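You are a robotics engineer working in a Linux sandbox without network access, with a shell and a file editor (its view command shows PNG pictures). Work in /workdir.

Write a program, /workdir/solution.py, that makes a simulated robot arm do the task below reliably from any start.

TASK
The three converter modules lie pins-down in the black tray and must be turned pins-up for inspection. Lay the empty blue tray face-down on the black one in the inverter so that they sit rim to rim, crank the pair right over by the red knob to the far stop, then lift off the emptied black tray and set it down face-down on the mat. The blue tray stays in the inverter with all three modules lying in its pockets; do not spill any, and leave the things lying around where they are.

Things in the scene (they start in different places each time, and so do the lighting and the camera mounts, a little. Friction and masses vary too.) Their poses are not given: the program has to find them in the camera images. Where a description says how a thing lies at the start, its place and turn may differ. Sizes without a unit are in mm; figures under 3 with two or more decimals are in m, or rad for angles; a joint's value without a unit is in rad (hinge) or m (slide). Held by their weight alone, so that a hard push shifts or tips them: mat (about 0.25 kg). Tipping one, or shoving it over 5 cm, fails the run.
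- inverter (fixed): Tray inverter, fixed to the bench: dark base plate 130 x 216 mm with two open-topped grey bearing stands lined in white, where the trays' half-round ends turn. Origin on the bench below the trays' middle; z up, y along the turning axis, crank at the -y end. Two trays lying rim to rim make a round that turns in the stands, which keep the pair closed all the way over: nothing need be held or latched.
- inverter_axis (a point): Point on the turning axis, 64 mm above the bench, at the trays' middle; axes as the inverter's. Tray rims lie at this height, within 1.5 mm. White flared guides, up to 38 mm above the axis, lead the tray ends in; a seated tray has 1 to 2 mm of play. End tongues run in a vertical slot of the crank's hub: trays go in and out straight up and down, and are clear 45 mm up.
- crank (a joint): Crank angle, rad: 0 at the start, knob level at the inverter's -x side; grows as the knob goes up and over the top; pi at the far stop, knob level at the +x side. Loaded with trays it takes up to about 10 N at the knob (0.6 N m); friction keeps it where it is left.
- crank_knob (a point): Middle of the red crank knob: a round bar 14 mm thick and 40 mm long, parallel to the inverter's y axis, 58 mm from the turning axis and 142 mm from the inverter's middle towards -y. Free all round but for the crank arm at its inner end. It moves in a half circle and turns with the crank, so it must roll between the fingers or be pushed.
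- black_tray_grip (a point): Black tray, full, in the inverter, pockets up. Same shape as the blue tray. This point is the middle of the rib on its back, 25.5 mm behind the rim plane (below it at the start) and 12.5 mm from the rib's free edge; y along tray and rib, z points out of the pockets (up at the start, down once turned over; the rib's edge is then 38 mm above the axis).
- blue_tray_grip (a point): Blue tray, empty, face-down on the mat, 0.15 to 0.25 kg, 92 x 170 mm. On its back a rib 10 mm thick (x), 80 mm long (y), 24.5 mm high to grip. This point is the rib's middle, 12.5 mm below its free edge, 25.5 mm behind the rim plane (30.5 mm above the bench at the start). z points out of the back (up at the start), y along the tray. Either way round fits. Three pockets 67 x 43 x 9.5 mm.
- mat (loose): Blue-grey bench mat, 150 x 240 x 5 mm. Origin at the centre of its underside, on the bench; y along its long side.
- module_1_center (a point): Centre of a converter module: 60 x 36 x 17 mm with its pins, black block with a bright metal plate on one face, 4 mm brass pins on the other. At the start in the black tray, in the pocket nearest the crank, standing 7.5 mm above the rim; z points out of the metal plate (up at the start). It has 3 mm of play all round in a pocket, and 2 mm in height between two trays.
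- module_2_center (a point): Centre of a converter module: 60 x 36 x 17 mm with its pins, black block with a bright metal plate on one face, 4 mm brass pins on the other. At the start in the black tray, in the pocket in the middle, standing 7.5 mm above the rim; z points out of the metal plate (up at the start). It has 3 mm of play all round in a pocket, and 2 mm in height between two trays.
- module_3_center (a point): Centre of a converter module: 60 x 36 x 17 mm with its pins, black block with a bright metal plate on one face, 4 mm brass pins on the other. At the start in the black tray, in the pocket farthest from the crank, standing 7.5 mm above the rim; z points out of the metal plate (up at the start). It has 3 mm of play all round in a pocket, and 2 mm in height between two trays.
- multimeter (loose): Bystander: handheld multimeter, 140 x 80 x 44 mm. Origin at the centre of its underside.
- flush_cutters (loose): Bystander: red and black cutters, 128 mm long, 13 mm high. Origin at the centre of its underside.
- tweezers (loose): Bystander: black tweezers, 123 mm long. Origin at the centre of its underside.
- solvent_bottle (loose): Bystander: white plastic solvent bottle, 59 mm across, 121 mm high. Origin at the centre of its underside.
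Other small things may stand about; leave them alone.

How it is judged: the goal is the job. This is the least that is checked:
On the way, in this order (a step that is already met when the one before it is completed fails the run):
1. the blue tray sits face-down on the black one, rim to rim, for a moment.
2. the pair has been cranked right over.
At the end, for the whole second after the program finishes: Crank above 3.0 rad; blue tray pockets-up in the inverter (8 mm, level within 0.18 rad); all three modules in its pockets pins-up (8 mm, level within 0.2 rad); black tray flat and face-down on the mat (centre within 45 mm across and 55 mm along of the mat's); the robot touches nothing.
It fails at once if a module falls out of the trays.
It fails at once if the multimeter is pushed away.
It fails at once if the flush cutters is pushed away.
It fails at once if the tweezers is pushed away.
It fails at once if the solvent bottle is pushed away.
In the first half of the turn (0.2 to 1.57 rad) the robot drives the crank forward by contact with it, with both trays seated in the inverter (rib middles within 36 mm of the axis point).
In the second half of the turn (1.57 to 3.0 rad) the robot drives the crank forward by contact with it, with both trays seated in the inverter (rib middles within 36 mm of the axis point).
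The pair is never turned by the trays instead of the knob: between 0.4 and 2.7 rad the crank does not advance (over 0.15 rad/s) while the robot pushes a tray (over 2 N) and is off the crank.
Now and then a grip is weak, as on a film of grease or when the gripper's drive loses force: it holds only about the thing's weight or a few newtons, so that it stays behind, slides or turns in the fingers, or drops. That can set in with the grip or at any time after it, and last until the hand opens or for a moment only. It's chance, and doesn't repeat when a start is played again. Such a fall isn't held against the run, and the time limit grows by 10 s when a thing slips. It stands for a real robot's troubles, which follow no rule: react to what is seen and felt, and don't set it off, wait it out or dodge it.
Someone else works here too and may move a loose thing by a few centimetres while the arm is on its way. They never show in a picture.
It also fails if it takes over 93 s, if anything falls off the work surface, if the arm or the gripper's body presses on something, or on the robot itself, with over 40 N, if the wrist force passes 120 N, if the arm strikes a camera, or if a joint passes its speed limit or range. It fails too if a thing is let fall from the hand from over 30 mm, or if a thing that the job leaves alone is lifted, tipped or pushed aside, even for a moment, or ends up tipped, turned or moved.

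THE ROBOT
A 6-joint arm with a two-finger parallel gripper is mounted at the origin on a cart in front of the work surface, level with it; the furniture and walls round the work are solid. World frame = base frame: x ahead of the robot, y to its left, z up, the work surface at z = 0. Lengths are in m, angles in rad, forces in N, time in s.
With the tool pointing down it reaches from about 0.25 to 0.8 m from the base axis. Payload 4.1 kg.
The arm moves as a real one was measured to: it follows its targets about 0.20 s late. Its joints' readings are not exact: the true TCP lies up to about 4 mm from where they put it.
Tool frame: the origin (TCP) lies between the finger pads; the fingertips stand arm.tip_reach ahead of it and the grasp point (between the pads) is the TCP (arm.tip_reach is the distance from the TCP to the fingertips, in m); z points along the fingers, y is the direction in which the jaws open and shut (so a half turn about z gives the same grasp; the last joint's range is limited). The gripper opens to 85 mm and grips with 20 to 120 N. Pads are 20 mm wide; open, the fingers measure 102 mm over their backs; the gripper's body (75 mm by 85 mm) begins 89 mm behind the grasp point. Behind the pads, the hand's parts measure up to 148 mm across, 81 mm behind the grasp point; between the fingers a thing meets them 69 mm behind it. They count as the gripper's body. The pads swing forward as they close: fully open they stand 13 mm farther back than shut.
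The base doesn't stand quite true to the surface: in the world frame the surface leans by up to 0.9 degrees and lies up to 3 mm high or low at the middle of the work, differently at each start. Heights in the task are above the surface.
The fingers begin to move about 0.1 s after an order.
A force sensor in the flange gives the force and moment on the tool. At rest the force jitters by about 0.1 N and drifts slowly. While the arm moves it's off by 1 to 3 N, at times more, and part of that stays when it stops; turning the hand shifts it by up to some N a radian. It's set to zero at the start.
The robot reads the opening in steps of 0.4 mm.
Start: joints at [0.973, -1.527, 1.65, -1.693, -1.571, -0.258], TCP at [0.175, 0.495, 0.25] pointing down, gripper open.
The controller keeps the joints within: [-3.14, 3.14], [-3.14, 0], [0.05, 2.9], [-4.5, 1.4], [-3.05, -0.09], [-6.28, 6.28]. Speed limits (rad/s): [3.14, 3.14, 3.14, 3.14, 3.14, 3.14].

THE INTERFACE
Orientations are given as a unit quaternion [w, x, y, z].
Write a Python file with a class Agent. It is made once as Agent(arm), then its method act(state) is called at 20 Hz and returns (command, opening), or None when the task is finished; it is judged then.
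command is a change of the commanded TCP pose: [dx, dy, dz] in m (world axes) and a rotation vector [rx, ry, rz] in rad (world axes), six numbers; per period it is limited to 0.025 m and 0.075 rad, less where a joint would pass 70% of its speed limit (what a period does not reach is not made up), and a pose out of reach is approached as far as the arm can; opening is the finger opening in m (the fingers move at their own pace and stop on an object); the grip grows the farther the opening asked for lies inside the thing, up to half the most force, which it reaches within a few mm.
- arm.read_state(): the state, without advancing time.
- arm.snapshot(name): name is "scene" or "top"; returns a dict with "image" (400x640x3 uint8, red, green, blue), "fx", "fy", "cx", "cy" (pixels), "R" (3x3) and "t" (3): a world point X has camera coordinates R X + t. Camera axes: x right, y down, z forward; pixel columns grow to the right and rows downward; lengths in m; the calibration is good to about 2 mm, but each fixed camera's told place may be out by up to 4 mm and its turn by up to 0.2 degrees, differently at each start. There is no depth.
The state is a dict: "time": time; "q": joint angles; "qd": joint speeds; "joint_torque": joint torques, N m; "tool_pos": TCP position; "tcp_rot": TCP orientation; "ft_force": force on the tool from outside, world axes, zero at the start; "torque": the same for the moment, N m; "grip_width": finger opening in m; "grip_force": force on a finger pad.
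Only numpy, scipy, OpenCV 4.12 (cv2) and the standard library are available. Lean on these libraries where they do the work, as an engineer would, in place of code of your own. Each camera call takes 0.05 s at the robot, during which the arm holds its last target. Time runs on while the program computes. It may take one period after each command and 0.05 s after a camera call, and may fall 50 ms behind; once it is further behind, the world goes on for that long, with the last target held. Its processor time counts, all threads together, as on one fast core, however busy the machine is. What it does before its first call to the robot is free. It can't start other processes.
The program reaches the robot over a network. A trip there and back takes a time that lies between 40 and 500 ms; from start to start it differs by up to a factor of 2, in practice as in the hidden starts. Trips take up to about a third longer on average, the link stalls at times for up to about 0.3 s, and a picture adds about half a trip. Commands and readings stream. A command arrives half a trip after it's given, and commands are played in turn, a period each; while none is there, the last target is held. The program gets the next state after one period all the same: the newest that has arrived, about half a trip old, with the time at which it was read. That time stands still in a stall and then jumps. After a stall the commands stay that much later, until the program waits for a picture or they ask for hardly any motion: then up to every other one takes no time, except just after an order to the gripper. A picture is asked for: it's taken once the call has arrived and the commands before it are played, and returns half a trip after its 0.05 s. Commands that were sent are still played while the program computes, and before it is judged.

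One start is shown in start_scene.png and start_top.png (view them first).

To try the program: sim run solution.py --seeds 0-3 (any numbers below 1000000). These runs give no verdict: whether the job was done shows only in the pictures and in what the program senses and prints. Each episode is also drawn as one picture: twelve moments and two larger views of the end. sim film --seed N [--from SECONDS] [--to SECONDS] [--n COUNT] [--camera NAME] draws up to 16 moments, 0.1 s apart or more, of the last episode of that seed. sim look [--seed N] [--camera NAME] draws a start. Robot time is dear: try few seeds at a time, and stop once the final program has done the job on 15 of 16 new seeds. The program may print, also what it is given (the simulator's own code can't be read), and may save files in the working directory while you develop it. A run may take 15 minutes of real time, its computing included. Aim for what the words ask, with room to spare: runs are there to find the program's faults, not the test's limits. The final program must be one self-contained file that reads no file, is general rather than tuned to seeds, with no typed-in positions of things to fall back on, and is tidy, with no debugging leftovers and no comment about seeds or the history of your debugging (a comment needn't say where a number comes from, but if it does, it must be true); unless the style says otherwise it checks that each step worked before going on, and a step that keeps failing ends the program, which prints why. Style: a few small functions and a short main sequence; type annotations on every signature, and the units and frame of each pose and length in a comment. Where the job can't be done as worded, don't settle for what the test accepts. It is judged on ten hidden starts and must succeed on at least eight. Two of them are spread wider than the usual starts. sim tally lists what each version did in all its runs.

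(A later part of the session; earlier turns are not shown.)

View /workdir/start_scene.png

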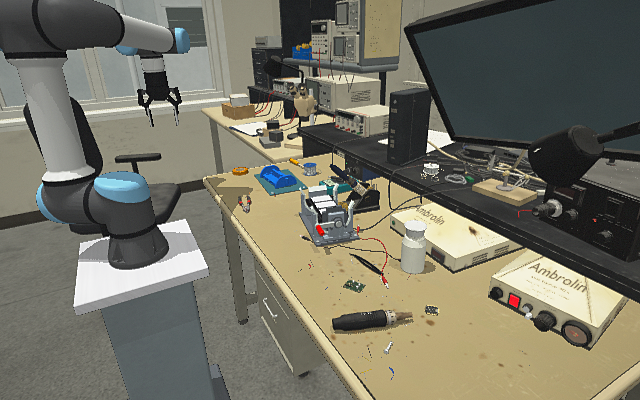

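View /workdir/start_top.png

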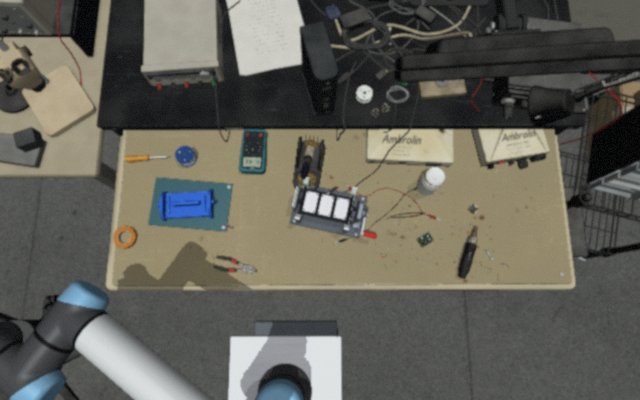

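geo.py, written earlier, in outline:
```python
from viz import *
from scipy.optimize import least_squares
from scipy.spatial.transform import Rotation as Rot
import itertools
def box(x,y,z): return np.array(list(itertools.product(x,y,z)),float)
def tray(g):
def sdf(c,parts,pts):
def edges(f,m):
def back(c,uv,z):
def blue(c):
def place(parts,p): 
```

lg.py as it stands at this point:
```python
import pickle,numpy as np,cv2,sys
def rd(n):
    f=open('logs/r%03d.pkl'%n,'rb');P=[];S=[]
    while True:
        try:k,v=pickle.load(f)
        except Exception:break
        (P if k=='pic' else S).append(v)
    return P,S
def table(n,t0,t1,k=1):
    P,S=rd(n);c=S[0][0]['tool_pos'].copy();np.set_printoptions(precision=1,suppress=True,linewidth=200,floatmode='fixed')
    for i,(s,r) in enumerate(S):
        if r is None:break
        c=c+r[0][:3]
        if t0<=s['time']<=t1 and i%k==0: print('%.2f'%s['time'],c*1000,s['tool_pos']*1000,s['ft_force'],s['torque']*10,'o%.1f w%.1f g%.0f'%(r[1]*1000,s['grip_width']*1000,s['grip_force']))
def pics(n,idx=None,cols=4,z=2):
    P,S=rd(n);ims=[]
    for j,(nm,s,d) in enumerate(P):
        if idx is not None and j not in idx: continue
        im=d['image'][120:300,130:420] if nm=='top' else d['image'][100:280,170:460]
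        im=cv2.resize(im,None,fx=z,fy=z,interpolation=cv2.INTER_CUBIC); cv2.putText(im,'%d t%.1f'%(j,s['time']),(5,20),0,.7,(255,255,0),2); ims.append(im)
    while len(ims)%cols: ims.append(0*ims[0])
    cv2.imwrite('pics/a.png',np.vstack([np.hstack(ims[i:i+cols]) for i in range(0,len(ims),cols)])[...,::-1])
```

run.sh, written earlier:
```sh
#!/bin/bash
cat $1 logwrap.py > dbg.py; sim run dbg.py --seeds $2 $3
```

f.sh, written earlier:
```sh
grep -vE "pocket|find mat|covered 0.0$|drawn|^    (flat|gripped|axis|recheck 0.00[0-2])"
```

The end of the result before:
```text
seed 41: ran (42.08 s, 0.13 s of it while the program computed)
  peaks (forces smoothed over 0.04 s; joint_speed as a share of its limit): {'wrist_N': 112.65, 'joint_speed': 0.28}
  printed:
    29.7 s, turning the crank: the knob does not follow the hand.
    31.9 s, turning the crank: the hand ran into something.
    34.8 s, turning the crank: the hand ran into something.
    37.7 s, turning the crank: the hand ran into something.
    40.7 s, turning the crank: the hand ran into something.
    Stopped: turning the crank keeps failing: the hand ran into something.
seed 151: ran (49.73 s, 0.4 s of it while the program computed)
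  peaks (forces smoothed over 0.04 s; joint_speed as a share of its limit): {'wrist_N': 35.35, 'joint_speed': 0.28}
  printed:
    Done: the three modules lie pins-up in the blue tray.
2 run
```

```bash
cd /workdir; sim film --seed 41 --from 28 --to 31.5 --n 4 --camera scene; cp $(ls -t pics/part_* | head -1) pics/b.png; python3 - <<'E'
from geo import *
from lg import rd
ims=[]
for i in (3,13):
  d=load(i);row=[]
  for n in ('top','scene'):
    c=d[n][0];im=(255*(c['image']/255.)**.6).astype(np.uint8);im=cv2.resize(im,None,fx=1.5,fy=1.5,interpolation=cv2.INTER_CUBIC)
    for x,z,col in ((.75,.15,(255,0,0)),(.73,.2,(0,255,0)),(.71,.25,(0,255,255))):
        for y in np.arange(-.5,.5,.05): cv2.circle(im,tuple((proj(c,[x,y,z])*1.5).astype(int)),1,col,-1)
    row.append(im)
  ims.append(np.hstack(row))
cv2.imwrite('pics/a.png',np.vstack(ims)[...,::-1])
E
```

View /workdir/pics/b.png

View /workdir/pics/a.png

```text
picture: /workdir/pics/part_2_41.png
```

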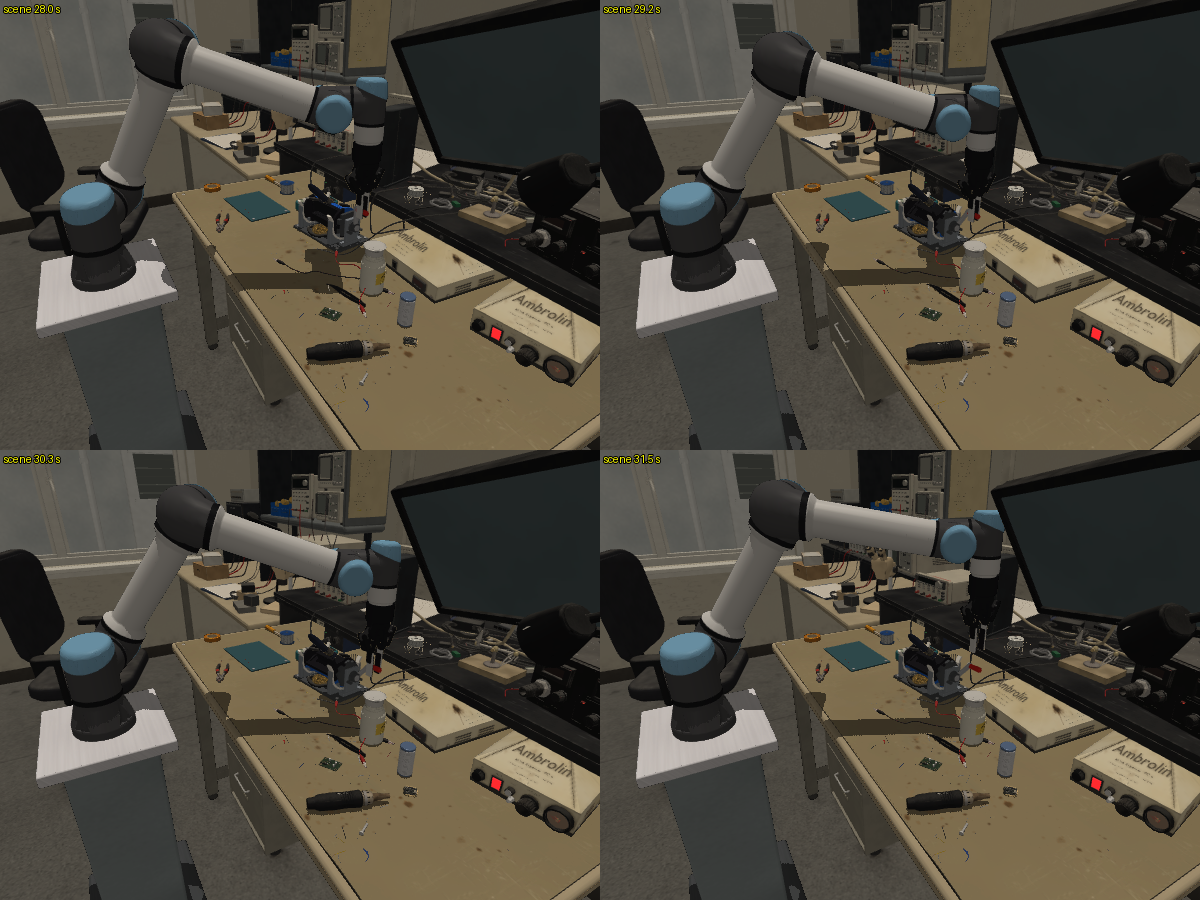

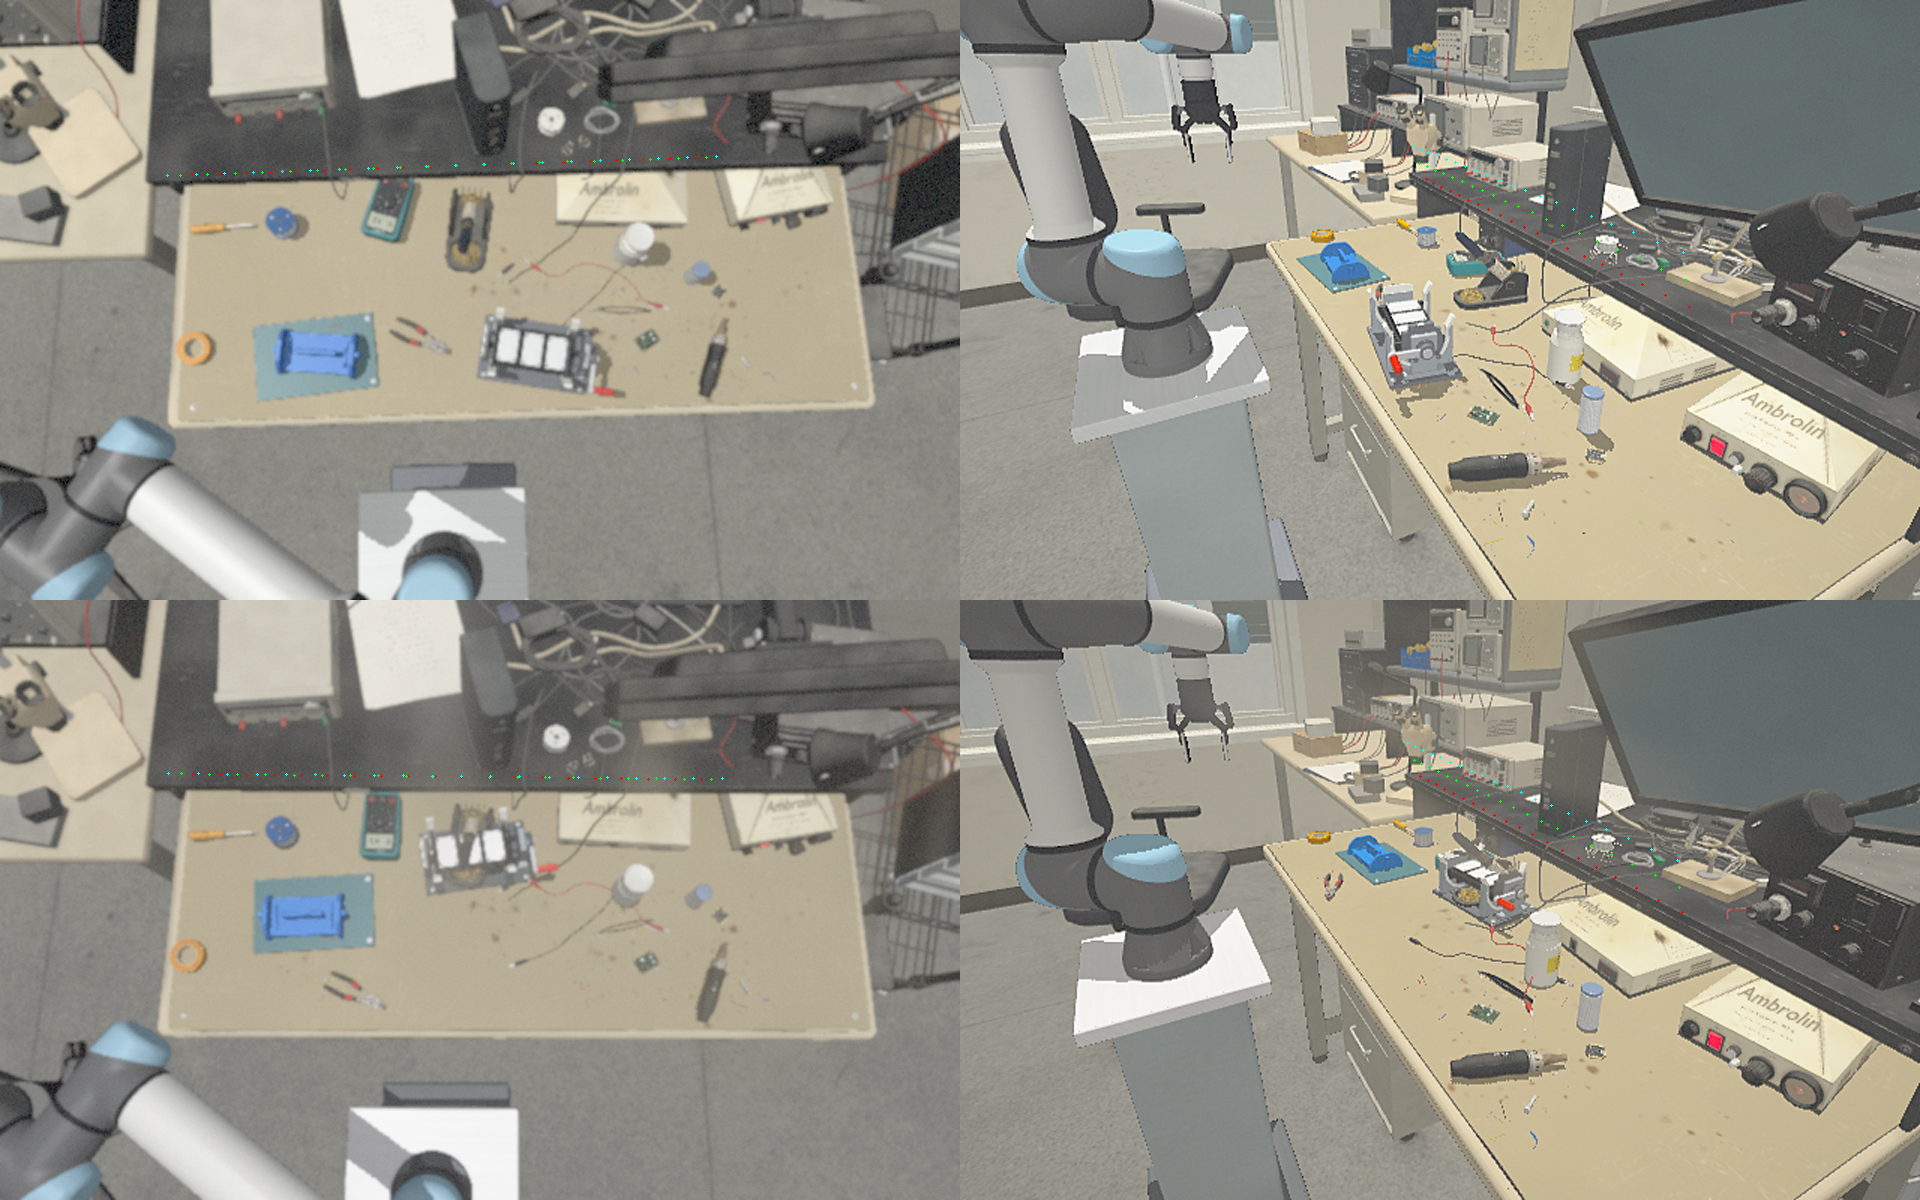

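```bash
cd /workdir && cat -n dev.py
```

```bash
cd /workdir && cat run.sh f.sh lg.py logwrap.py; sim tally; ls logs | tail -3
```

```text
     1	"""Turn three modules over with the tray inverter.
     2	
     3	Lengths are in m, angles in rad, forces in N, times in s, picture positions in px.
     4	A pose is a 4x4 matrix from a thing's own frame to the world (base) frame.
     5	Tray frame: origin in the middle of the rim plane, y along the rib, z out of the back.
     6	Axis frame: origin on the turning axis at the trays' middle, z up, crank at -y.
     7	A tray seated face-down in the inverter therefore has the pose of the axis frame.
     8	"""
     9	from __future__ import annotations
    10	
    11	import itertools
    12	from dataclasses import dataclass, replace
    13	from typing import Any, Callable, Generator, Sequence
    14	
    15	import cv2
    16	import numpy as np
    17	from scipy import ndimage
    18	from scipy.optimize import least_squares
    19	from scipy.spatial.transform import Rotation
    20	
    21	Array = np.ndarray
    22	Command = tuple[Array, float]
    23	Motion = Generator[Command, None, Any]
    24	Shape = list[Array]  # convex parts, each given by its corners (m, the thing's own frame)
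    25	
    26	PERIOD = 0.05  # s
    27	UP = np.array([0.0, 0.0, 1.0])
    28	
    29	# Heights above the bench (m).
    30	MAT_TOP = 0.005
    31	AXIS_HEIGHT = 0.064
    32	PLATE_HEIGHT = 0.0715  # the modules' metal plates at the start
    33	CARRY_HEIGHT = 0.127  # rim of a carried tray; the guides end at 0.102
    34	TRAVEL_HEIGHT = 0.165  # TCP of the empty hand
    35	
    36	# Lengths in the tray and axis frames (m).
    37	TRAY_BACK = 0.0135  # the back, above the rim
    38	POCKETS = (-0.0455, 0.0, 0.0455)  # y of their middles
    39	CRANK_RADIUS = 0.058
    40	KNOB_RADIUS = 0.007
    41	KNOB_Y = -0.1435  # middle of the part that shows red
    42	
    43	FIRM_GRIP = 52.0  # N on a pad; a sound grip on the rib reads about 62
    44	CRANKED = np.pi - 0.07  # rad: a crank seen beyond this is at the far stop
    45	SENSOR_HEIGHT = 0.31  # m, from a held tray's rim up to the point the sensor's moment refers to
    46	
    47	# Finger openings (m).
    48	OPEN_WIDE = 0.038
    49	OPEN_NARROW = 0.028  # for things whose place the hand has already felt
    50	KNOB_PINCH = 0.0125  # light, so that the 14 mm knob can roll
    51	EMPTY = 0.003  # narrower than this, the rib is not between the fingers
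    52	TIP_GAP = 0.0045  # the fingertips back off this far from a tray's back before closing
    53	
    54	# Tool axes in the frame of a gripped thing: fingers along -z, jaws closing along x.
    55	HAND_DOWN = np.array([[0.0, 1, 0, 0], [1, 0, 0, 0], [0, 0, -1, 0], [0, 0, 0, 1]])
    56	
    57	
    58	class Trouble(Exception):
    59	    """A step did not work; the message says how."""
    60	
    61	
    62	# ---------------------------------------------------------------- geometry
    63	
    64	def pose(position: Sequence[float] = (0, 0, 0), turn: Sequence[float] = (0, 0, 0)) -> Array:
    65	    """Pose from a position (m) and a rotation vector (rad), both in the parent frame."""
    66	    matrix = np.eye(4)
    67	    matrix[:3, :3] = Rotation.from_rotvec(turn).as_matrix()
    68	    matrix[:3, 3] = position
    69	    return matrix
    70	
    71	
    72	def apply(frame: Array, points: Array) -> Array:
    73	    """Points (m) given in `frame`, expressed in its parent frame."""
    74	    return np.asarray(points) @ frame[:3, :3].T + frame[:3, 3]
    75	
    76	
    77	def turn_between(start: Array, end: Array) -> Array:
    78	    """Rotation vector (rad, world axes) from one pose to another."""
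    79	    return Rotation.from_matrix(end[:3, :3] @ start[:3, :3].T).as_rotvec()
    80	
    81	
    82	def gap(first: Array, second: Array) -> tuple[float, float]:
    83	    """Distance (m) and angle (rad) between two poses."""
    84	    return (float(np.linalg.norm(first[:3, 3] - second[:3, 3])),
    85	            float(np.linalg.norm(turn_between(first, second))))
    86	
    87	
    88	def at_height(frame: Array, height: float) -> Array:
    89	    """The same pose with its world z set to `height` (m)."""
    90	    return pose(UP * (height - frame[2, 3])) @ frame
    91	
    92	
    93	def box(xs: Sequence[float], ys: Sequence[float], zs: Sequence[float]) -> Array:
    94	    """Corners of a box from its extents (m)."""
    95	    return np.array(list(itertools.product(xs, ys, zs)))
    96	
    97	
    98	def tray_shape() -> Shape:
    99	    """Body, rib, half-round ends and tongues (m, tray frame)."""
   100	    parts = [box((-0.0385, 0.0385), (-0.068, 0.068), (0, TRAY_BACK)),
   101	             box((-0.005, 0.005), (-0.04, 0.04), (TRAY_BACK, 0.038))]
   102	    for end in (-1, 1):
   103	        parts.append(np.array([[0.0455 * np.cos(a), end * y, 0.045 * np.sin(a)]
   104	                               for a in np.linspace(0, np.pi, 11) for y in (0.068, 0.075)]))
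   105	        parts.append(box((-0.0045, 0.0045), (end * 0.075, end * 0.084), (0, 0.033)))
   106	    return parts
   107	
   108	
   109	TRAY = tray_shape()
   110	MAT = [box((-0.075, 0.075), (-0.12, 0.12), (-MAT_TOP, 0))]  # m, origin in the middle of its top
   111	BASE = [box((-0.064, 0.064), (-0.117, 0.099), (-AXIS_HEIGHT, -0.057))]  # m, axis frame
   112	
   113	
   114	def knob_point(angle: float) -> Array:
   115	    """Middle of the knob (m, axis frame) at a crank angle (rad)."""
   116	    return np.array([-CRANK_RADIUS * np.cos(angle), KNOB_Y, CRANK_RADIUS * np.sin(angle)])
   117	
   118	
   119	# ---------------------------------------------------------------- vision
   120	
   121	@dataclass
   122	class View:
   123	    """A picture with its calibration; world point X (m) has camera coordinates R X + t."""
   124	    image: Array
   125	    focal: Array  # px
   126	    centre: Array  # px
   127	    R: Array
   128	    t: Array
   129	
   130	    def project(self, points: Array) -> Array:
   131	        """Pixels of world points (m)."""
   132	        local = points @ self.R.T + self.t
   133	        return local[..., :2] / local[..., 2:] * self.focal + self.centre
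   134	
   135	    def lift(self, pixels: Array, height: float) -> Array:
   136	        """World points (m) seen at `pixels` and lying at world z = `height` (m)."""
   137	        flat = (pixels - self.centre) / self.focal
   138	        rays = np.concatenate([flat, np.ones_like(flat[..., :1])], -1) @ self.R
   139	        eye = -self.R.T @ self.t
   140	        return eye + rays * (height - eye[2]) / rays[..., 2:]
   141	
   142	    def shifted(self, shift: Array) -> View:
   143	        """The view with its calibration corrected by `shift` (px)."""
   144	        return replace(self, centre=self.centre + shift)
   145	
   146	    def silhouette(self, shape: Shape, where: Array, margin: int = 0) -> Array:
   147	        """Mask of a shape at a world pose, grown by `margin` (px)."""
   148	        mask = np.zeros(self.image.shape[:2], np.uint8)
   149	        for part in shape:
   150	            hull = cv2.convexHull(np.round(self.project(apply(where, part))).astype(np.int32))
   151	            cv2.fillConvexPoly(mask, hull, 1)
   152	        return grow(mask, margin)
   153	
   154	
   155	def grow(mask: Array, margin: int) -> Array:
   156	    """A mask widened by `margin` (px)."""
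   157	    return cv2.dilate(mask.astype(np.uint8), np.ones((2 * margin + 1,) * 2, np.uint8)) > 0
   158	
   159	
   160	# Colour scores: positive where a pixel has the colour.
   161	
   162	def blue_score(image: Array) -> Array:
   163	    _, green, blue = cv2.split(image)
   164	    return np.minimum((blue - green) / (blue + green + 10) - 0.17, (blue - green - 18) / 100)
   165	
   166	
   167	def mat_score(image: Array) -> Array:
   168	    red, green, blue = cv2.split(image)
   169	    teal = (green - red) / (green + red + 10)
   170	    return np.minimum(np.minimum(teal - 0.06, 0.4 - teal), 0.08 - abs(blue - green) / (blue + green + 10))
   171	
   172	
   173	def black_score(image: Array, tolerance: float = 1.0) -> Array:
   174	    bright = image.max(2)
   175	    dark, usual = np.percentile(bright[::4, ::4], (5, 75))
   176	    return np.minimum((dark + 0.42 * tolerance * (usual - dark) - bright) / 200,
   177	                      0.22 * tolerance - (bright - image.min(2)) / (bright + 15))
   178	
   179	
   180	def grey_score(image: Array) -> Array:
   181	    """Grey as against the tan bench."""
   182	    red, _, blue = cv2.split(image)
   183	    return 0.09 - (red - blue) / (red + blue + 10)
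   184	
   185	
   186	def red_score(image: Array) -> Array:
   187	    red, green, blue = cv2.split(image)
   188	    other = np.maximum(green, blue)
   189	    return (red - other) / (red + other + 40) - 0.25
   190	
   191	
   192	def blobs(mask: Array, least: int) -> list[Array]:
   193	    """Pixel lists (column, row) of the patches of at least `least` px."""
   194	    _, labels, stats, _ = cv2.connectedComponentsWithStats(mask.astype(np.uint8), connectivity=4)
   195	    return [np.argwhere(labels[y:y + height, x:x + width].T == label) + [x, y]
   196	            for label, (x, y, width, height, area) in enumerate(stats) if label and area >= least]
   197	
   198	
   199	def outline(score: Array, near: Array, ignore: Array | None = None) -> Array:
   200	    """Sub-pixel border (px) of the coloured patches that reach into the mask `near`."""
   201	    mask = score > 0 if ignore is None else (score > 0) & ~ignore
   202	    x, y, width, height = cv2.boundingRect(grow(near, 25).astype(np.uint8))
   203	    window = np.s_[y:y + height, x:x + width]
   204	    score, mask = score[window], mask[window]
   205	    labels, _ = ndimage.label(mask)
   206	    mask = ndimage.binary_fill_holes(np.isin(labels, labels[near[window] & mask]))
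   207	    points = []
   208	    for down, right in ((1, 0), (0, 1)):
   209	        rows, cols = np.nonzero(np.diff(mask, axis=right))
   210	        here, there = score[rows, cols], score[rows + down, cols + right]
   211	        real = here * there < 0
   212	        share = here[real] / (here[real] - there[real])
   213	        points.append(np.c_[x + cols[real] + right * share, y + rows[real] + down * share])
   214	    return np.vstack(points)
   215	
   216	
   217	def misfit(view: View, points: Array, shape: Shape, where: Array) -> Array:
   218	    """How far (px) each point lies outside (+) or inside (-) the shape's silhouette."""
   219	    distances = []
   220	    for part in shape:
   221	        corners = view.project(apply(where, part))
   222	        hull = corners[cv2.convexHull(corners.astype(np.float32), returnPoints=False)[:, 0]]
   223	        sides = np.roll(hull, -1, 0) - hull
   224	        normals = sides[:, ::-1] * [1, -1] / np.linalg.norm(sides, axis=1, keepdims=True)
   225	        distances.append((points @ normals.T - (hull * normals).sum(1)).max(1))
   226	    return np.min(distances, 0)
   227	
   228	
   229	def solve(errors: Callable[[Array], Array], steps: Sequence[float]) -> tuple[Array, float]:
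   230	    """Parameters that lay a silhouette on an outline, and the share of the outline that fits.
   231	
   232	    `steps` are parameter changes worth about a pixel. Points inside the silhouette count
   233	    for little, as they are usually the edge of something in front.
   234	    """
   235	    def softened(x: Array, reach: float) -> Array:
   236	        error = errors(x * steps)
   237	        scale = np.where(error > 0, reach, 0.7)
   238	        return np.sign(error) * scale * np.sqrt(np.log1p((error / scale) ** 2))
   239	
   240	    x = np.zeros(len(steps))
   241	    if len(errors(x)) < 25:
   242	        return x, 0.0
   243	    for reach in (3.0, 0.7):
   244	        x = least_squares(lambda v: softened(v - 100, reach), x + 100, diff_step=1e-3,
   245	                          xtol=1e-4, ftol=1e-3, max_nfev=25).x - 100
   246	    return x * steps, float(np.mean(abs(errors(x * steps)) < 1.0))
   247	
   248	
   249	def fit_shift(view: View, points: Array, shape: Shape, where: Array) -> Array:
   250	    """Correction (px) that makes a view agree with a known world pose of a shape."""
   251	    return solve(lambda x: misfit(view.shifted(x), points, shape, where), (1.0, 1.0))[0]
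   252	
   253	
   254	# The next four return a pose together with the share of the outline that fits.
   255	
   256	def fit_flat(view: View, points: Array, shape: Shape, guess: Array) -> tuple[Array, float]:
   257	    """World pose of a shape that lies as `guess` does, but for its place and yaw."""
   258	    def moved(x: Array) -> Array:
   259	        return guess @ pose((x[0], x[1], 0), UP * x[2])
   260	
   261	    x, share = solve(lambda x: misfit(view, points, shape, moved(x)), (0.003, 0.003, 0.04))
   262	    return moved(x), share
   263	
   264	
   265	def fit_held(scene: View, points: Array, expected: Array, across: Array) -> tuple[Array, float]:
   266	    """World pose of a tray that may be off `expected` along `across` (unit, world), up and in pitch."""
   267	    pivot = UP * 0.027  # m, tray frame: where the pads hold the rib
   268	
   269	    def moved(x: Array) -> Array:
   270	        return pose(across * x[0] + UP * x[1]) @ expected @ pose(pivot, (x[2], 0, 0)) @ pose(-pivot)
   271	
   272	    x, share = solve(lambda x: misfit(scene, points, TRAY, moved(x)), (0.003, 0.003, 0.04))
   273	    return moved(x), share
   274	
   275	
   276	def fit_free(outlines: list[tuple[View, Array]], guess: Array) -> tuple[Array, float]:
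   277	    """World pose of a tray in any attitude near `guess`, from its outlines (px) in several views."""
   278	    def errors(x: Array) -> Array:
   279	        return np.concatenate([misfit(view, points, TRAY, guess @ pose(x[:3], x[3:]))
   280	                               for view, points in outlines])
   281	
   282	    x, share = solve(errors, (0.003, 0.003, 0.003, 0.04, 0.08, 0.04))
   283	    return guess @ pose(x[:3], x[3:]), share
   284	
   285	
   286	def find_flat(top: View, score: Array, shape: Shape, height: float) -> tuple[Array, float]:
   287	    """World pose of the patch that best fits a shape lying at world z = `height` (m)."""
   288	    length = np.ptp(np.vstack(shape)[:, 1])
   289	    found = []
   290	    for pixels in blobs(score > 0, 400):
   291	        ground = top.lift(pixels, height + 0.5 * np.vstack(shape)[:, 2].max())[:, :2]
   292	        middle, sides, degrees = cv2.minAreaRect(ground.astype(np.float32))
   293	        if not 0.7 * length < max(sides) < 1.4 * length:
   294	            continue
   295	        yaw = np.radians(degrees + (90 if sides[0] > sides[1] else 0))
   296	        guess = pose((*middle, height), UP * ((yaw + np.pi / 2) % np.pi - np.pi / 2))
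   297	        found.append(fit_flat(top, outline(score, top.silhouette(shape, guess)), shape, guess))
   298	    return max(found, key=lambda result: result[1], default=(np.eye(4), 0.0))
   299	
   300	
   301	def find_mat(top: View) -> Array:
   302	    """World pose of the mat's top."""
   303	    mat, share = find_flat(top, mat_score(top.image), MAT, MAT_TOP)
< truncated lines 304-699 >
...POCKETS:
   700	            pocket = top.silhouette([box((-0.024, 0.024), (y - 0.012, y + 0.012), (0.003,))], self.axis)
   701	            print('pocket', blue[pocket].mean(), bright[pocket].mean()) #D
   702	            if blue[pocket].mean() > 0.3 or bright[pocket].mean() > 0.5:
   703	                raise Trouble("a pocket of the blue tray holds no module pins-up")
   704	
   705	    # Handling a tray
   706	
   707	    def go_home(self) -> Motion:
   708	        """Clear the cameras' view."""
   709	        if gap(self.hand.target, self.home)[0] > 0.001:
   710	            yield from self.hand.move(self.home)
   711	            yield from self.hand.settle()
   712	
   713	    def hover(self, grip: Array) -> Motion:
   714	        """Bring the open hand from home to 50 mm short of a TCP pose (world)."""
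   715	        goal = grip @ pose(-UP * 0.05)
   716	        self.hand.opening = OPEN_WIDE
   717	        yield from self.hand.move(goal, via=at_height(goal, self.home[2, 3])[:3, 3])
   718	        yield from self.hand.settle()
   719	
   720	    def grip_rib(self, grip: Array, doubt: float) -> Motion:
   721	        """Feel for the tray's back from `doubt` (m) above a TCP pose (world), then close on the rib."""
   722	        hand = self.hand
   723	        yield from hand.move(pose(UP * doubt) @ grip, 0.1)
   724	        yield from hand.tare()
   725	        yield from hand.feel_down(grip[2, 3] - 0.02)
   726	        yield from hand.move(pose(UP * TIP_GAP) @ hand.target)
   727	        yield from hand.fingers(0.0)
   728	        print('touch', hand.target[2,3] - grip[2,3], hand.state['grip_width'], hand.state['grip_force'], hand.force) #D
   729	        if not EMPTY < hand.state["grip_width"] < 0.013:
   730	            raise Trouble("the fingers did not close on the rib")
   731	        hand.carrying = True
   732	        yield from hand.relax()
   733	
   734	    def carry(self, goal: Array) -> Motion:
   735	        """Carry a tray to a TCP pose (world), on the path that keeps off the back of the bench."""
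   736	        front, back = sorted((self.hand.target[:3, 3], goal[:3, 3]), key=lambda point: point[0])
   737	        yield from self.hand.move(goal, 0.2, via=np.array([front[0], back[1], max(front[2], back[2])]))
   738	        yield from self.hand.settle()
   739	
   740	    def carry_to_rest(self) -> Motion:
   741	        """Carry the tray level to above the TCP pose `self.rest`."""
   742	        yield from self.carry(at_height(self.rest, self.hand.target[2, 3]))
   743	
   744	    def set_down(self) -> Motion:
   745	        """Lower the held tray until it is borne, at about the TCP pose `self.rest`."""
   746	        start = min(self.hand.target[2, 3], self.rest[2, 3] + 0.025)  # m, world; the tray may hang low
   747	        yield from self.hand.move(at_height(self.rest, start), 0.12)
   748	        yield from self.hand.tare()
   749	        yield from self.hand.feel_down(self.rest[2, 3] - 0.025, firm=12.0, lead=0.004)
   750	        print('down', self.hand.target[2,3] - self.rest[2,3]) #D
   751	
   752	    def let_go(self) -> Motion:
   753	        """Open the fingers and rise clear."""
   754	        yield from self.hand.fingers(max(self.hand.opening, OPEN_NARROW))
   755	        yield from self.hand.rise(TRAVEL_HEIGHT)
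   756	        yield from self.hand.settle()
   757	
   758	    def free_hand(self) -> Motion:
   759	        """Put a tray that is still held down at `self.rest`, open the fingers and rise."""
   760	        hand = self.hand
   761	        if hand.carrying:
   762	            if np.linalg.norm((hand.target - self.rest)[:2, 3]) > 0.01:
   763	                yield from hand.draw_up(CARRY_HEIGHT + self.grip[2, 3])
   764	                yield from self.carry_to_rest()
   765	            yield from self.set_down()
   766	        yield from self.let_go()
   767	
   768	    # The three steps
   769	
   770	    def lay_blue_tray(self, again: bool) -> Motion:
   771	        """Step 1: the blue tray onto the black one, rim to rim."""
   772	        yield from self.go_home()
   773	        if again and self.blue_is_seated():
   774	            return
   775	        across = yield from self.pick_blue_tray()
   776	        yield from self.carry(at_height(self.seat, self.mat_grip_height + CARRY_HEIGHT - MAT_TOP))
   777	        yield from self.insert(self.line_up(across))
   778	        yield from self.let_go()
   779	        if not self.blue_is_seated():
   780	            raise Trouble("the blue tray does not lie rim to rim with the black one")
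   781	
   782	    def pick_blue_tray(self) -> Motion:
   783	        """Lift the blue tray; return the direction (unit, world) in which the fingers centred it."""
   784	        hand = self.hand
   785	        top, scene = self.look("top"), self.look("scene")
   786	        tray = self.find_blue(top, scene)
   787	        shift = fit_shift(scene, self.blue_outline(scene, tray), TRAY, tray)
   788	
   789	        def displacement() -> Array:
   790	            """Present pose of the tray in the frame of its first pose."""
   791	            view = self.look("scene").shifted(shift)
   792	            return np.linalg.inv(tray) @ fit_flat(view, self.blue_outline(view, tray), TRAY, tray)[0]
   793	
   794	        yield from self.hover(tray @ self.grip)
   795	        distance, angle = gap(displacement(), np.eye(4))
   796	        print('recheck', distance, angle) #D
   797	        if distance > 0.005 or angle > 0.08:
   798	            raise Trouble("the blue tray has been moved")
   799	        yield from self.grip_rib(tray @ self.grip, 0.007)
   800	        if tray[2, 3] > 2 * MAT_TOP:  # it has fallen on or against the inverter
   801	            yield from hand.draw_up(CARRY_HEIGHT + self.grip[2, 3])
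   802	            return tray[:3, 0]
   803	        moved = displacement()
   804	        print('gripped', moved[:3,3]) #D
   805	        if abs(moved[1, 3]) > 0.007:
   806	            hand.carrying = False
   807	            raise Trouble("the rib is not gripped in its middle")
   808	        # Closing has drawn the tray to where the hand really is, which shows the arm's error.
   809	        self.seat = pose(-moved[0, 3] * tray[:3, 0]) @ self.axis @ self.grip
   810	        self.rest, self.mat_grip_height = hand.target, hand.target[2, 3]
   811	        lift = pose(UP * (CARRY_HEIGHT - tray[2, 3]))
   812	        yield from hand.firmly(hand.move(lift @ hand.target))
   813	        yield from hand.firmly(hand.settle())
   814	        scene, expected = self.look("scene").shifted(shift), lift @ tray @ pose((moved[0, 3], 0, 0))
   815	        held, share = fit_held(scene, self.blue_outline(scene, expected), expected, tray[:3, 0])
   816	        distance, angle = gap(held, expected)
   817	        print('lifted', distance, angle, share) #D
   818	        if share < 0.4 or distance > 0.009 or angle > 0.1:
   819	            raise Trouble("the blue tray has slid in the fingers")
   820	        return tray[:3, 0]
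   821	
   822	    def line_up(self, across: Array) -> Array:
   823	        """TCP pose (world) that seats the tray held over the inverter, off along `across` (unit, world)."""
   824	        scene, above = self.look_at_inverter(), at_height(self.axis, CARRY_HEIGHT)
   825	        held, share = fit_held(scene, self.blue_outline(scene, above), above, across)
   826	        print('held', (np.linalg.inv(above) @ held)[:3,3], gap(held, above)[1], share) #D
   827	        if share < 0.4:
   828	            raise Trouble("the blue tray is not seen in the hand")
   829	        if gap(held, above)[1] < 0.06:  # a pitch this small is within the camera's error
   830	            held[:3, :3] = above[:3, :3]
   831	        return self.axis @ np.linalg.inv(held) @ self.hand.target
   832	
   833	    def insert(self, goal: Array) -> Motion:
   834	        """Lower the held tray by feel into its seat, expected at the TCP pose `goal` (world)."""
   835	        hand = self.hand
   836	        across, along = self.axis[:3, 0], self.axis[:3, 1]
   837	        self.seat[:3, 3] = goal[:3, 3]
   838	        # The far guide is one smooth flare while the hub has steps, so err towards the far guide.
   839	        yield from hand.move(pose(UP * 0.046 + along * 0.0025) @ goal)
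   840	        yield from hand.tare()
   841	        for _ in range(6):
   842	            if (yield from hand.feel_down(goal[2, 3] - 0.014, goal[2, 3] + 0.008, lead=0.0035)):
   843	                print('seat', (hand.target[:3,3]-goal[:3,3]) @ self.axis[:3,:3], turn_between(goal, hand.target)[2], hand.state['time']) #D
   844	                self.seat[:3, 3] = hand.target[:3, 3]
   845	                return
   846	            # Step away from the side on which the tray is caught, as force and moment tell it.
   847	            if hand.measured[2, 3] > goal[2, 3] + 0.026:  # an end is on top of the hub
   848	                aside = -along * 0.0025 * np.sign(hand.moment @ across)
   849	            else:  # the tongue is on an edge of the slot
   850	                aside = across * 0.0012 * np.sign(hand.force @ across + hand.moment @ along / 0.25)
   851	            print('ledge', hand.state['time'], (hand.measured[:3,3]-goal[:3,3]) @ self.axis[:3,:3], hand.force, np.cross(hand.moment, UP) @ self.axis[:3,:3] / -hand.force[2]) #D
   852	            yield from hand.move(at_height(hand.target, hand.measured[2, 3] + 0.002))
   853	            yield from hand.move(pose(aside) @ hand.target)
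   854	            yield from hand.settle()
   855	        raise Trouble("the blue tray does not go into the inverter")
   856	
   857	    def turn_crank(self, again: bool) -> Motion:
   858	        """Step 2: the knob over the top and down onto the far stop."""
   859	        hand = self.hand
   860	        axis = self.as_felt(self.axis)  # pose, world
   861	        first = max(self.read_crank(), 0.0) if again else 0.0  # rad
   862	        if first > CRANKED:
   863	            return
   864	
   865	        def on_knob(angle: float) -> Array:
   866	            """TCP pose (world) at a crank angle; on the way up the knob rolls towards the fingertips."""
   867	            rolled = KNOB_RADIUS * (min(angle, np.pi / 2) - min(first, np.pi / 2))
   868	            return axis @ pose(knob_point(angle) + [0, -0.002, rolled - 0.005]) @ HAND_DOWN
   869	
   870	        hand.opening = OPEN_WIDE
   871	        yield from hand.move(at_height(on_knob(first), max(TRAVEL_HEIGHT, hand.target[2, 3])))
   872	        yield from hand.move(on_knob(first), 0.12)
   873	        yield from hand.tare()
   874	        yield from hand.fingers(KNOB_PINCH)
   875	        yield from hand.relax()
   876	        yield from self.sweep(on_knob, axis, first, max(first, np.pi - 0.15))
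   877	        yield from hand.feel_down(axis[2, 3] - 0.02, firm=15.0)
   878	        print('stop', hand.state['time'], hand.target[2,3] - axis[2,3]) #D
   879	        yield from self.let_go()
   880	        angle = self.read_crank()
   881	        print('angle', angle) #D
   882	        if angle < CRANKED:
   883	            raise Trouble(f"the crank stands at {angle:.2f} rad, short of the far stop")
   884	
   885	    def sweep(self, on_knob: Callable[[float], Array], axis: Array, first: float, last: float) -> Motion:
   886	        """Lead the knob from one crank angle to another (rad), yielding across its path."""
   887	        hand = self.hand
   888	        offset = hand.target[:3, 3] - on_knob(first)[:3, 3]  # m, world
   889	        slack = 0
   890	        for u in np.linspace(0, 1, int(np.sqrt(last - first) * 3.0 / PERIOD) + 2)[1:]:
   891	            angle = first + (last - first) * u * u * (3 - 2 * u)
   892	            radial = axis[:3, :3] @ [-np.cos(angle), 0, np.sin(angle)]
   893	            offset = offset + hand.yielding(np.array([radial, axis[:3, 1]]))
   894	            yield from hand.step(pose(offset) @ on_knob(angle))
   895	            slack = slack + 1 if hand.state["grip_force"] < 6 else 0
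   896	            if slack > 1 or np.linalg.norm(hand.force) > 26:
   897	                yield from hand.give_way()
   898	                raise Trouble("the knob does not follow the hand")
   899	
   900	    def remove_black_tray(self, again: bool) -> Motion:
   901	        """Step 3: the black tray out of the inverter and face-down onto the mat."""
   902	        if again:
   903	            yield from self.go_home()
   904	        top, scene = self.look("top"), self.look("scene")
   905	        mat = find_mat(top)
   906	        fallen = None if is_covered(top, self.axis) else find_black(top, self.other_black)
   907	        if fallen is not None and lies_on(fallen, mat):
   908	            return
   909	        shift = fit_shift(scene, mat_outline(scene, mat), MAT, mat)
   910	        yield from self.pick_black_tray(fallen, again)
   911	        yield from self.put_on_mat(mat, shift)
   912	        yield from self.go_home()
   913	        top = self.look("top")
   914	        if not lies_on(find_black(top, self.other_black), find_mat(top)):
   915	            raise Trouble("the black tray does not lie well on the mat")
   916	
   917	    def pick_black_tray(self, fallen: Array | None, again: bool) -> Motion:
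   918	        """Lift the black tray out of the inverter, or from the world pose to which it has fallen."""
   919	        hand = self.hand
   920	        if fallen is None:
   921	            hand.opening = OPEN_NARROW
   922	            yield from hand.move(at_height(self.seat, TRAVEL_HEIGHT))
   923	            yield from self.grip_rib(self.seat, 0.012 if again else 0.001)
   924	        else:
   925	            yield from self.hover(fallen @ self.grip)
   926	            yield from self.grip_rib(fallen @ self.grip, 0.007)
   927	        self.rest = hand.target
   928	        lift = CARRY_HEIGHT - (AXIS_HEIGHT if fallen is None else MAT_TOP)  # m
   929	        yield from hand.firmly(hand.draw_up(hand.target[2, 3] + lift))
   930	        yield from hand.firmly(hand.settle())
   931	
   932	    def put_on_mat(self, mat: Array, shift: Array) -> Motion:
   933	        """Set the held tray down on the mat, last seen at the world pose `mat`.
   934	
   935	        `shift` (px) is the scene camera's correction there, for a second look on arrival.
   936	        """
   937	        self.rest = at_height(self.as_felt(mat) @ self.grip, self.mat_grip_height)
   938	        yield from self.carry_to_rest()
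   939	        scene = self.look("scene").shifted(shift)
   940	        now, share = fit_flat(scene, mat_outline(scene, mat), MAT, mat)
   941	        print('mat', mat[:3,3], gap(now, mat), share) #D
   942	        if share > 0.4 and gap(now, mat)[0] > 0.014:
   943	            self.rest = at_height(self.as_felt(now) @ self.grip, self.mat_grip_height)
   944	            yield from self.carry_to_rest()
   945	        yield from self.set_down()
   946	        yield from self.let_go()
```

```text
#!/bin/bash
cat $1 logwrap.py > dbg.py; sim run dbg.py --seeds $2 $3
grep -vE "pocket|find mat|covered 0.0$|drawn|^    (flat|gripped|axis|recheck 0.00[0-2])"
import pickle,numpy as np,cv2,sys
def rd(n):
    f=open('logs/r%03d.pkl'%n,'rb');P=[];S=[]
    while True:
        try:k,v=pickle.load(f)
        except Exception:break
        (P if k=='pic' else S).append(v)
    return P,S
def table(n,t0,t1,k=1):
    P,S=rd(n);c=S[0][0]['tool_pos'].copy();np.set_printoptions(precision=1,suppress=True,linewidth=200,floatmode='fixed')
    for i,(s,r) in enumerate(S):
        if r is None:break
        c=c+r[0][:3]
        if t0<=s['time']<=t1 and i%k==0: print('%.2f'%s['time'],c*1000,s['tool_pos']*1000,s['ft_force'],s['torque']*10,'o%.1f w%.1f g%.0f'%(r[1]*1000,s['grip_width']*1000,s['grip_force']))
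def pics(n,idx=None,cols=4,z=2):
    P,S=rd(n);ims=[]
    for j,(nm,s,d) in enumerate(P):
        if idx is not None and j not in idx: continue
        im=d['image'][120:300,130:420] if nm=='top' else d['image'][100:280,170:460]
        im=cv2.resize(im,None,fx=z,fy=z,interpolation=cv2.INTER_CUBIC); cv2.putText(im,'%d t%.1f'%(j,s['time']),(5,20),0,.7,(255,255,0),2); ims.append(im)
    while len(ims)%cols: ims.append(0*ims[0])
    cv2.imwrite('pics/a.png',np.vstack([np.hstack(ims[i:i+cols]) for i in range(0,len(ims),cols)])[...,::-1])

import pickle as _pk, os as _os, time as _tm
np.set_printoptions(precision=4,suppress=True,legacy="1.25")
_Base = Agent
class _Arm:
    def __init__(s, arm, log): s.a=arm; s.log=log; s.tip_reach=arm.tip_reach
    def read_state(s): return s.a.read_state()
    def snapshot(s, n):
        d=s.a.snapshot(n); s.log['pics'].append((n,s.a.read_state(),d)); return d
class Agent(_Base):
    def __init__(s, arm):
        s._log={'pics':[],'st':[]}; _os.makedirs('logs',exist_ok=True)
        k=len(_os.listdir('logs'))
        while True:
            s._fn='logs/r%03d.pkl'%k
            try: open(s._fn,'xb').close(); break
            except FileExistsError: k+=1
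        print('LOG',s._fn)
        s._f=open(s._fn,'ab'); s._np=0
        super().__init__(_Arm(arm,s._log))
    def act(s, st):
        r=None
        try:
            r=super().act(st)
        finally:
            for p in s._log['pics'][s._np:]: _pk.dump(('pic',p),s._f)
            s._np=len(s._log['pics'])
            _pk.dump(('st',(st,r)),s._f); s._f.flush()
        return r
versions 1-3: 14 runs
version 4, dbg.py: 1 runs, on seeds 0; peak wrist force 20 N, highest fall 0 mm, largest shift of a thing to be left alone 0 mm
version 5, dbg.py: 1 runs, on seeds 0; peak wrist force 67 N, highest fall 0 mm, largest shift of a thing to be left alone 0 mm
version 6, dbg.py: 4 runs, on seeds 5-8; peak wrist force 39 N, highest fall 0 mm, largest shift of a thing to be left alone 0 mm
version 7, dbg.py: 8 runs, on seeds 20-27; peak wrist force 38 N, highest fall 3 mm, largest shift of a thing to be left alone 0 mm
version 8, dbg.py: 4 runs, on seeds 20,25-27; peak wrist force 40 N, highest fall 0 mm, largest shift of a thing to be left alone 0 mm
version 9, dbg.py: 1 runs, on seeds 30; peak wrist force 59 N, highest fall 0 mm, largest shift of a thing to be left alone 0 mm
version 10, dbg.py: 1 runs, on seeds 31; peak wrist force 36 N, highest fall 0 mm, largest shift of a thing to be left alone 0 mm
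version 11, dbg.py: 8 runs, on seeds 40-47; peak wrist force 40 N, highest fall 0 mm, largest shift of a thing to be left alone 0 mm
version 12, probe2.py: 12 runs, on seeds 41,106,110-111,123,132,140-141,146,151,154,156; peak wrist force 0 N, highest fall 0 mm, largest shift of a thing to be left alone 0 mm
version 13, dbg.py: 1 runs, on seeds 30; peak wrist force 44 N, highest fall 0 mm, largest shift of a thing to be left alone 0 mm
version 14, dbg.py: 3 runs, on seeds 41,106,151; peak wrist force 40 N, highest fall 0 mm, largest shift of a thing to be left alone 0 mm
version 15, solution.py as it stands: 2 runs, on seeds 41,151; peak wrist force 113 N, highest fall 0 mm, largest shift of a thing to be left alone 0 mm
r030.pkl
r031.pkl
r032.pkl
```

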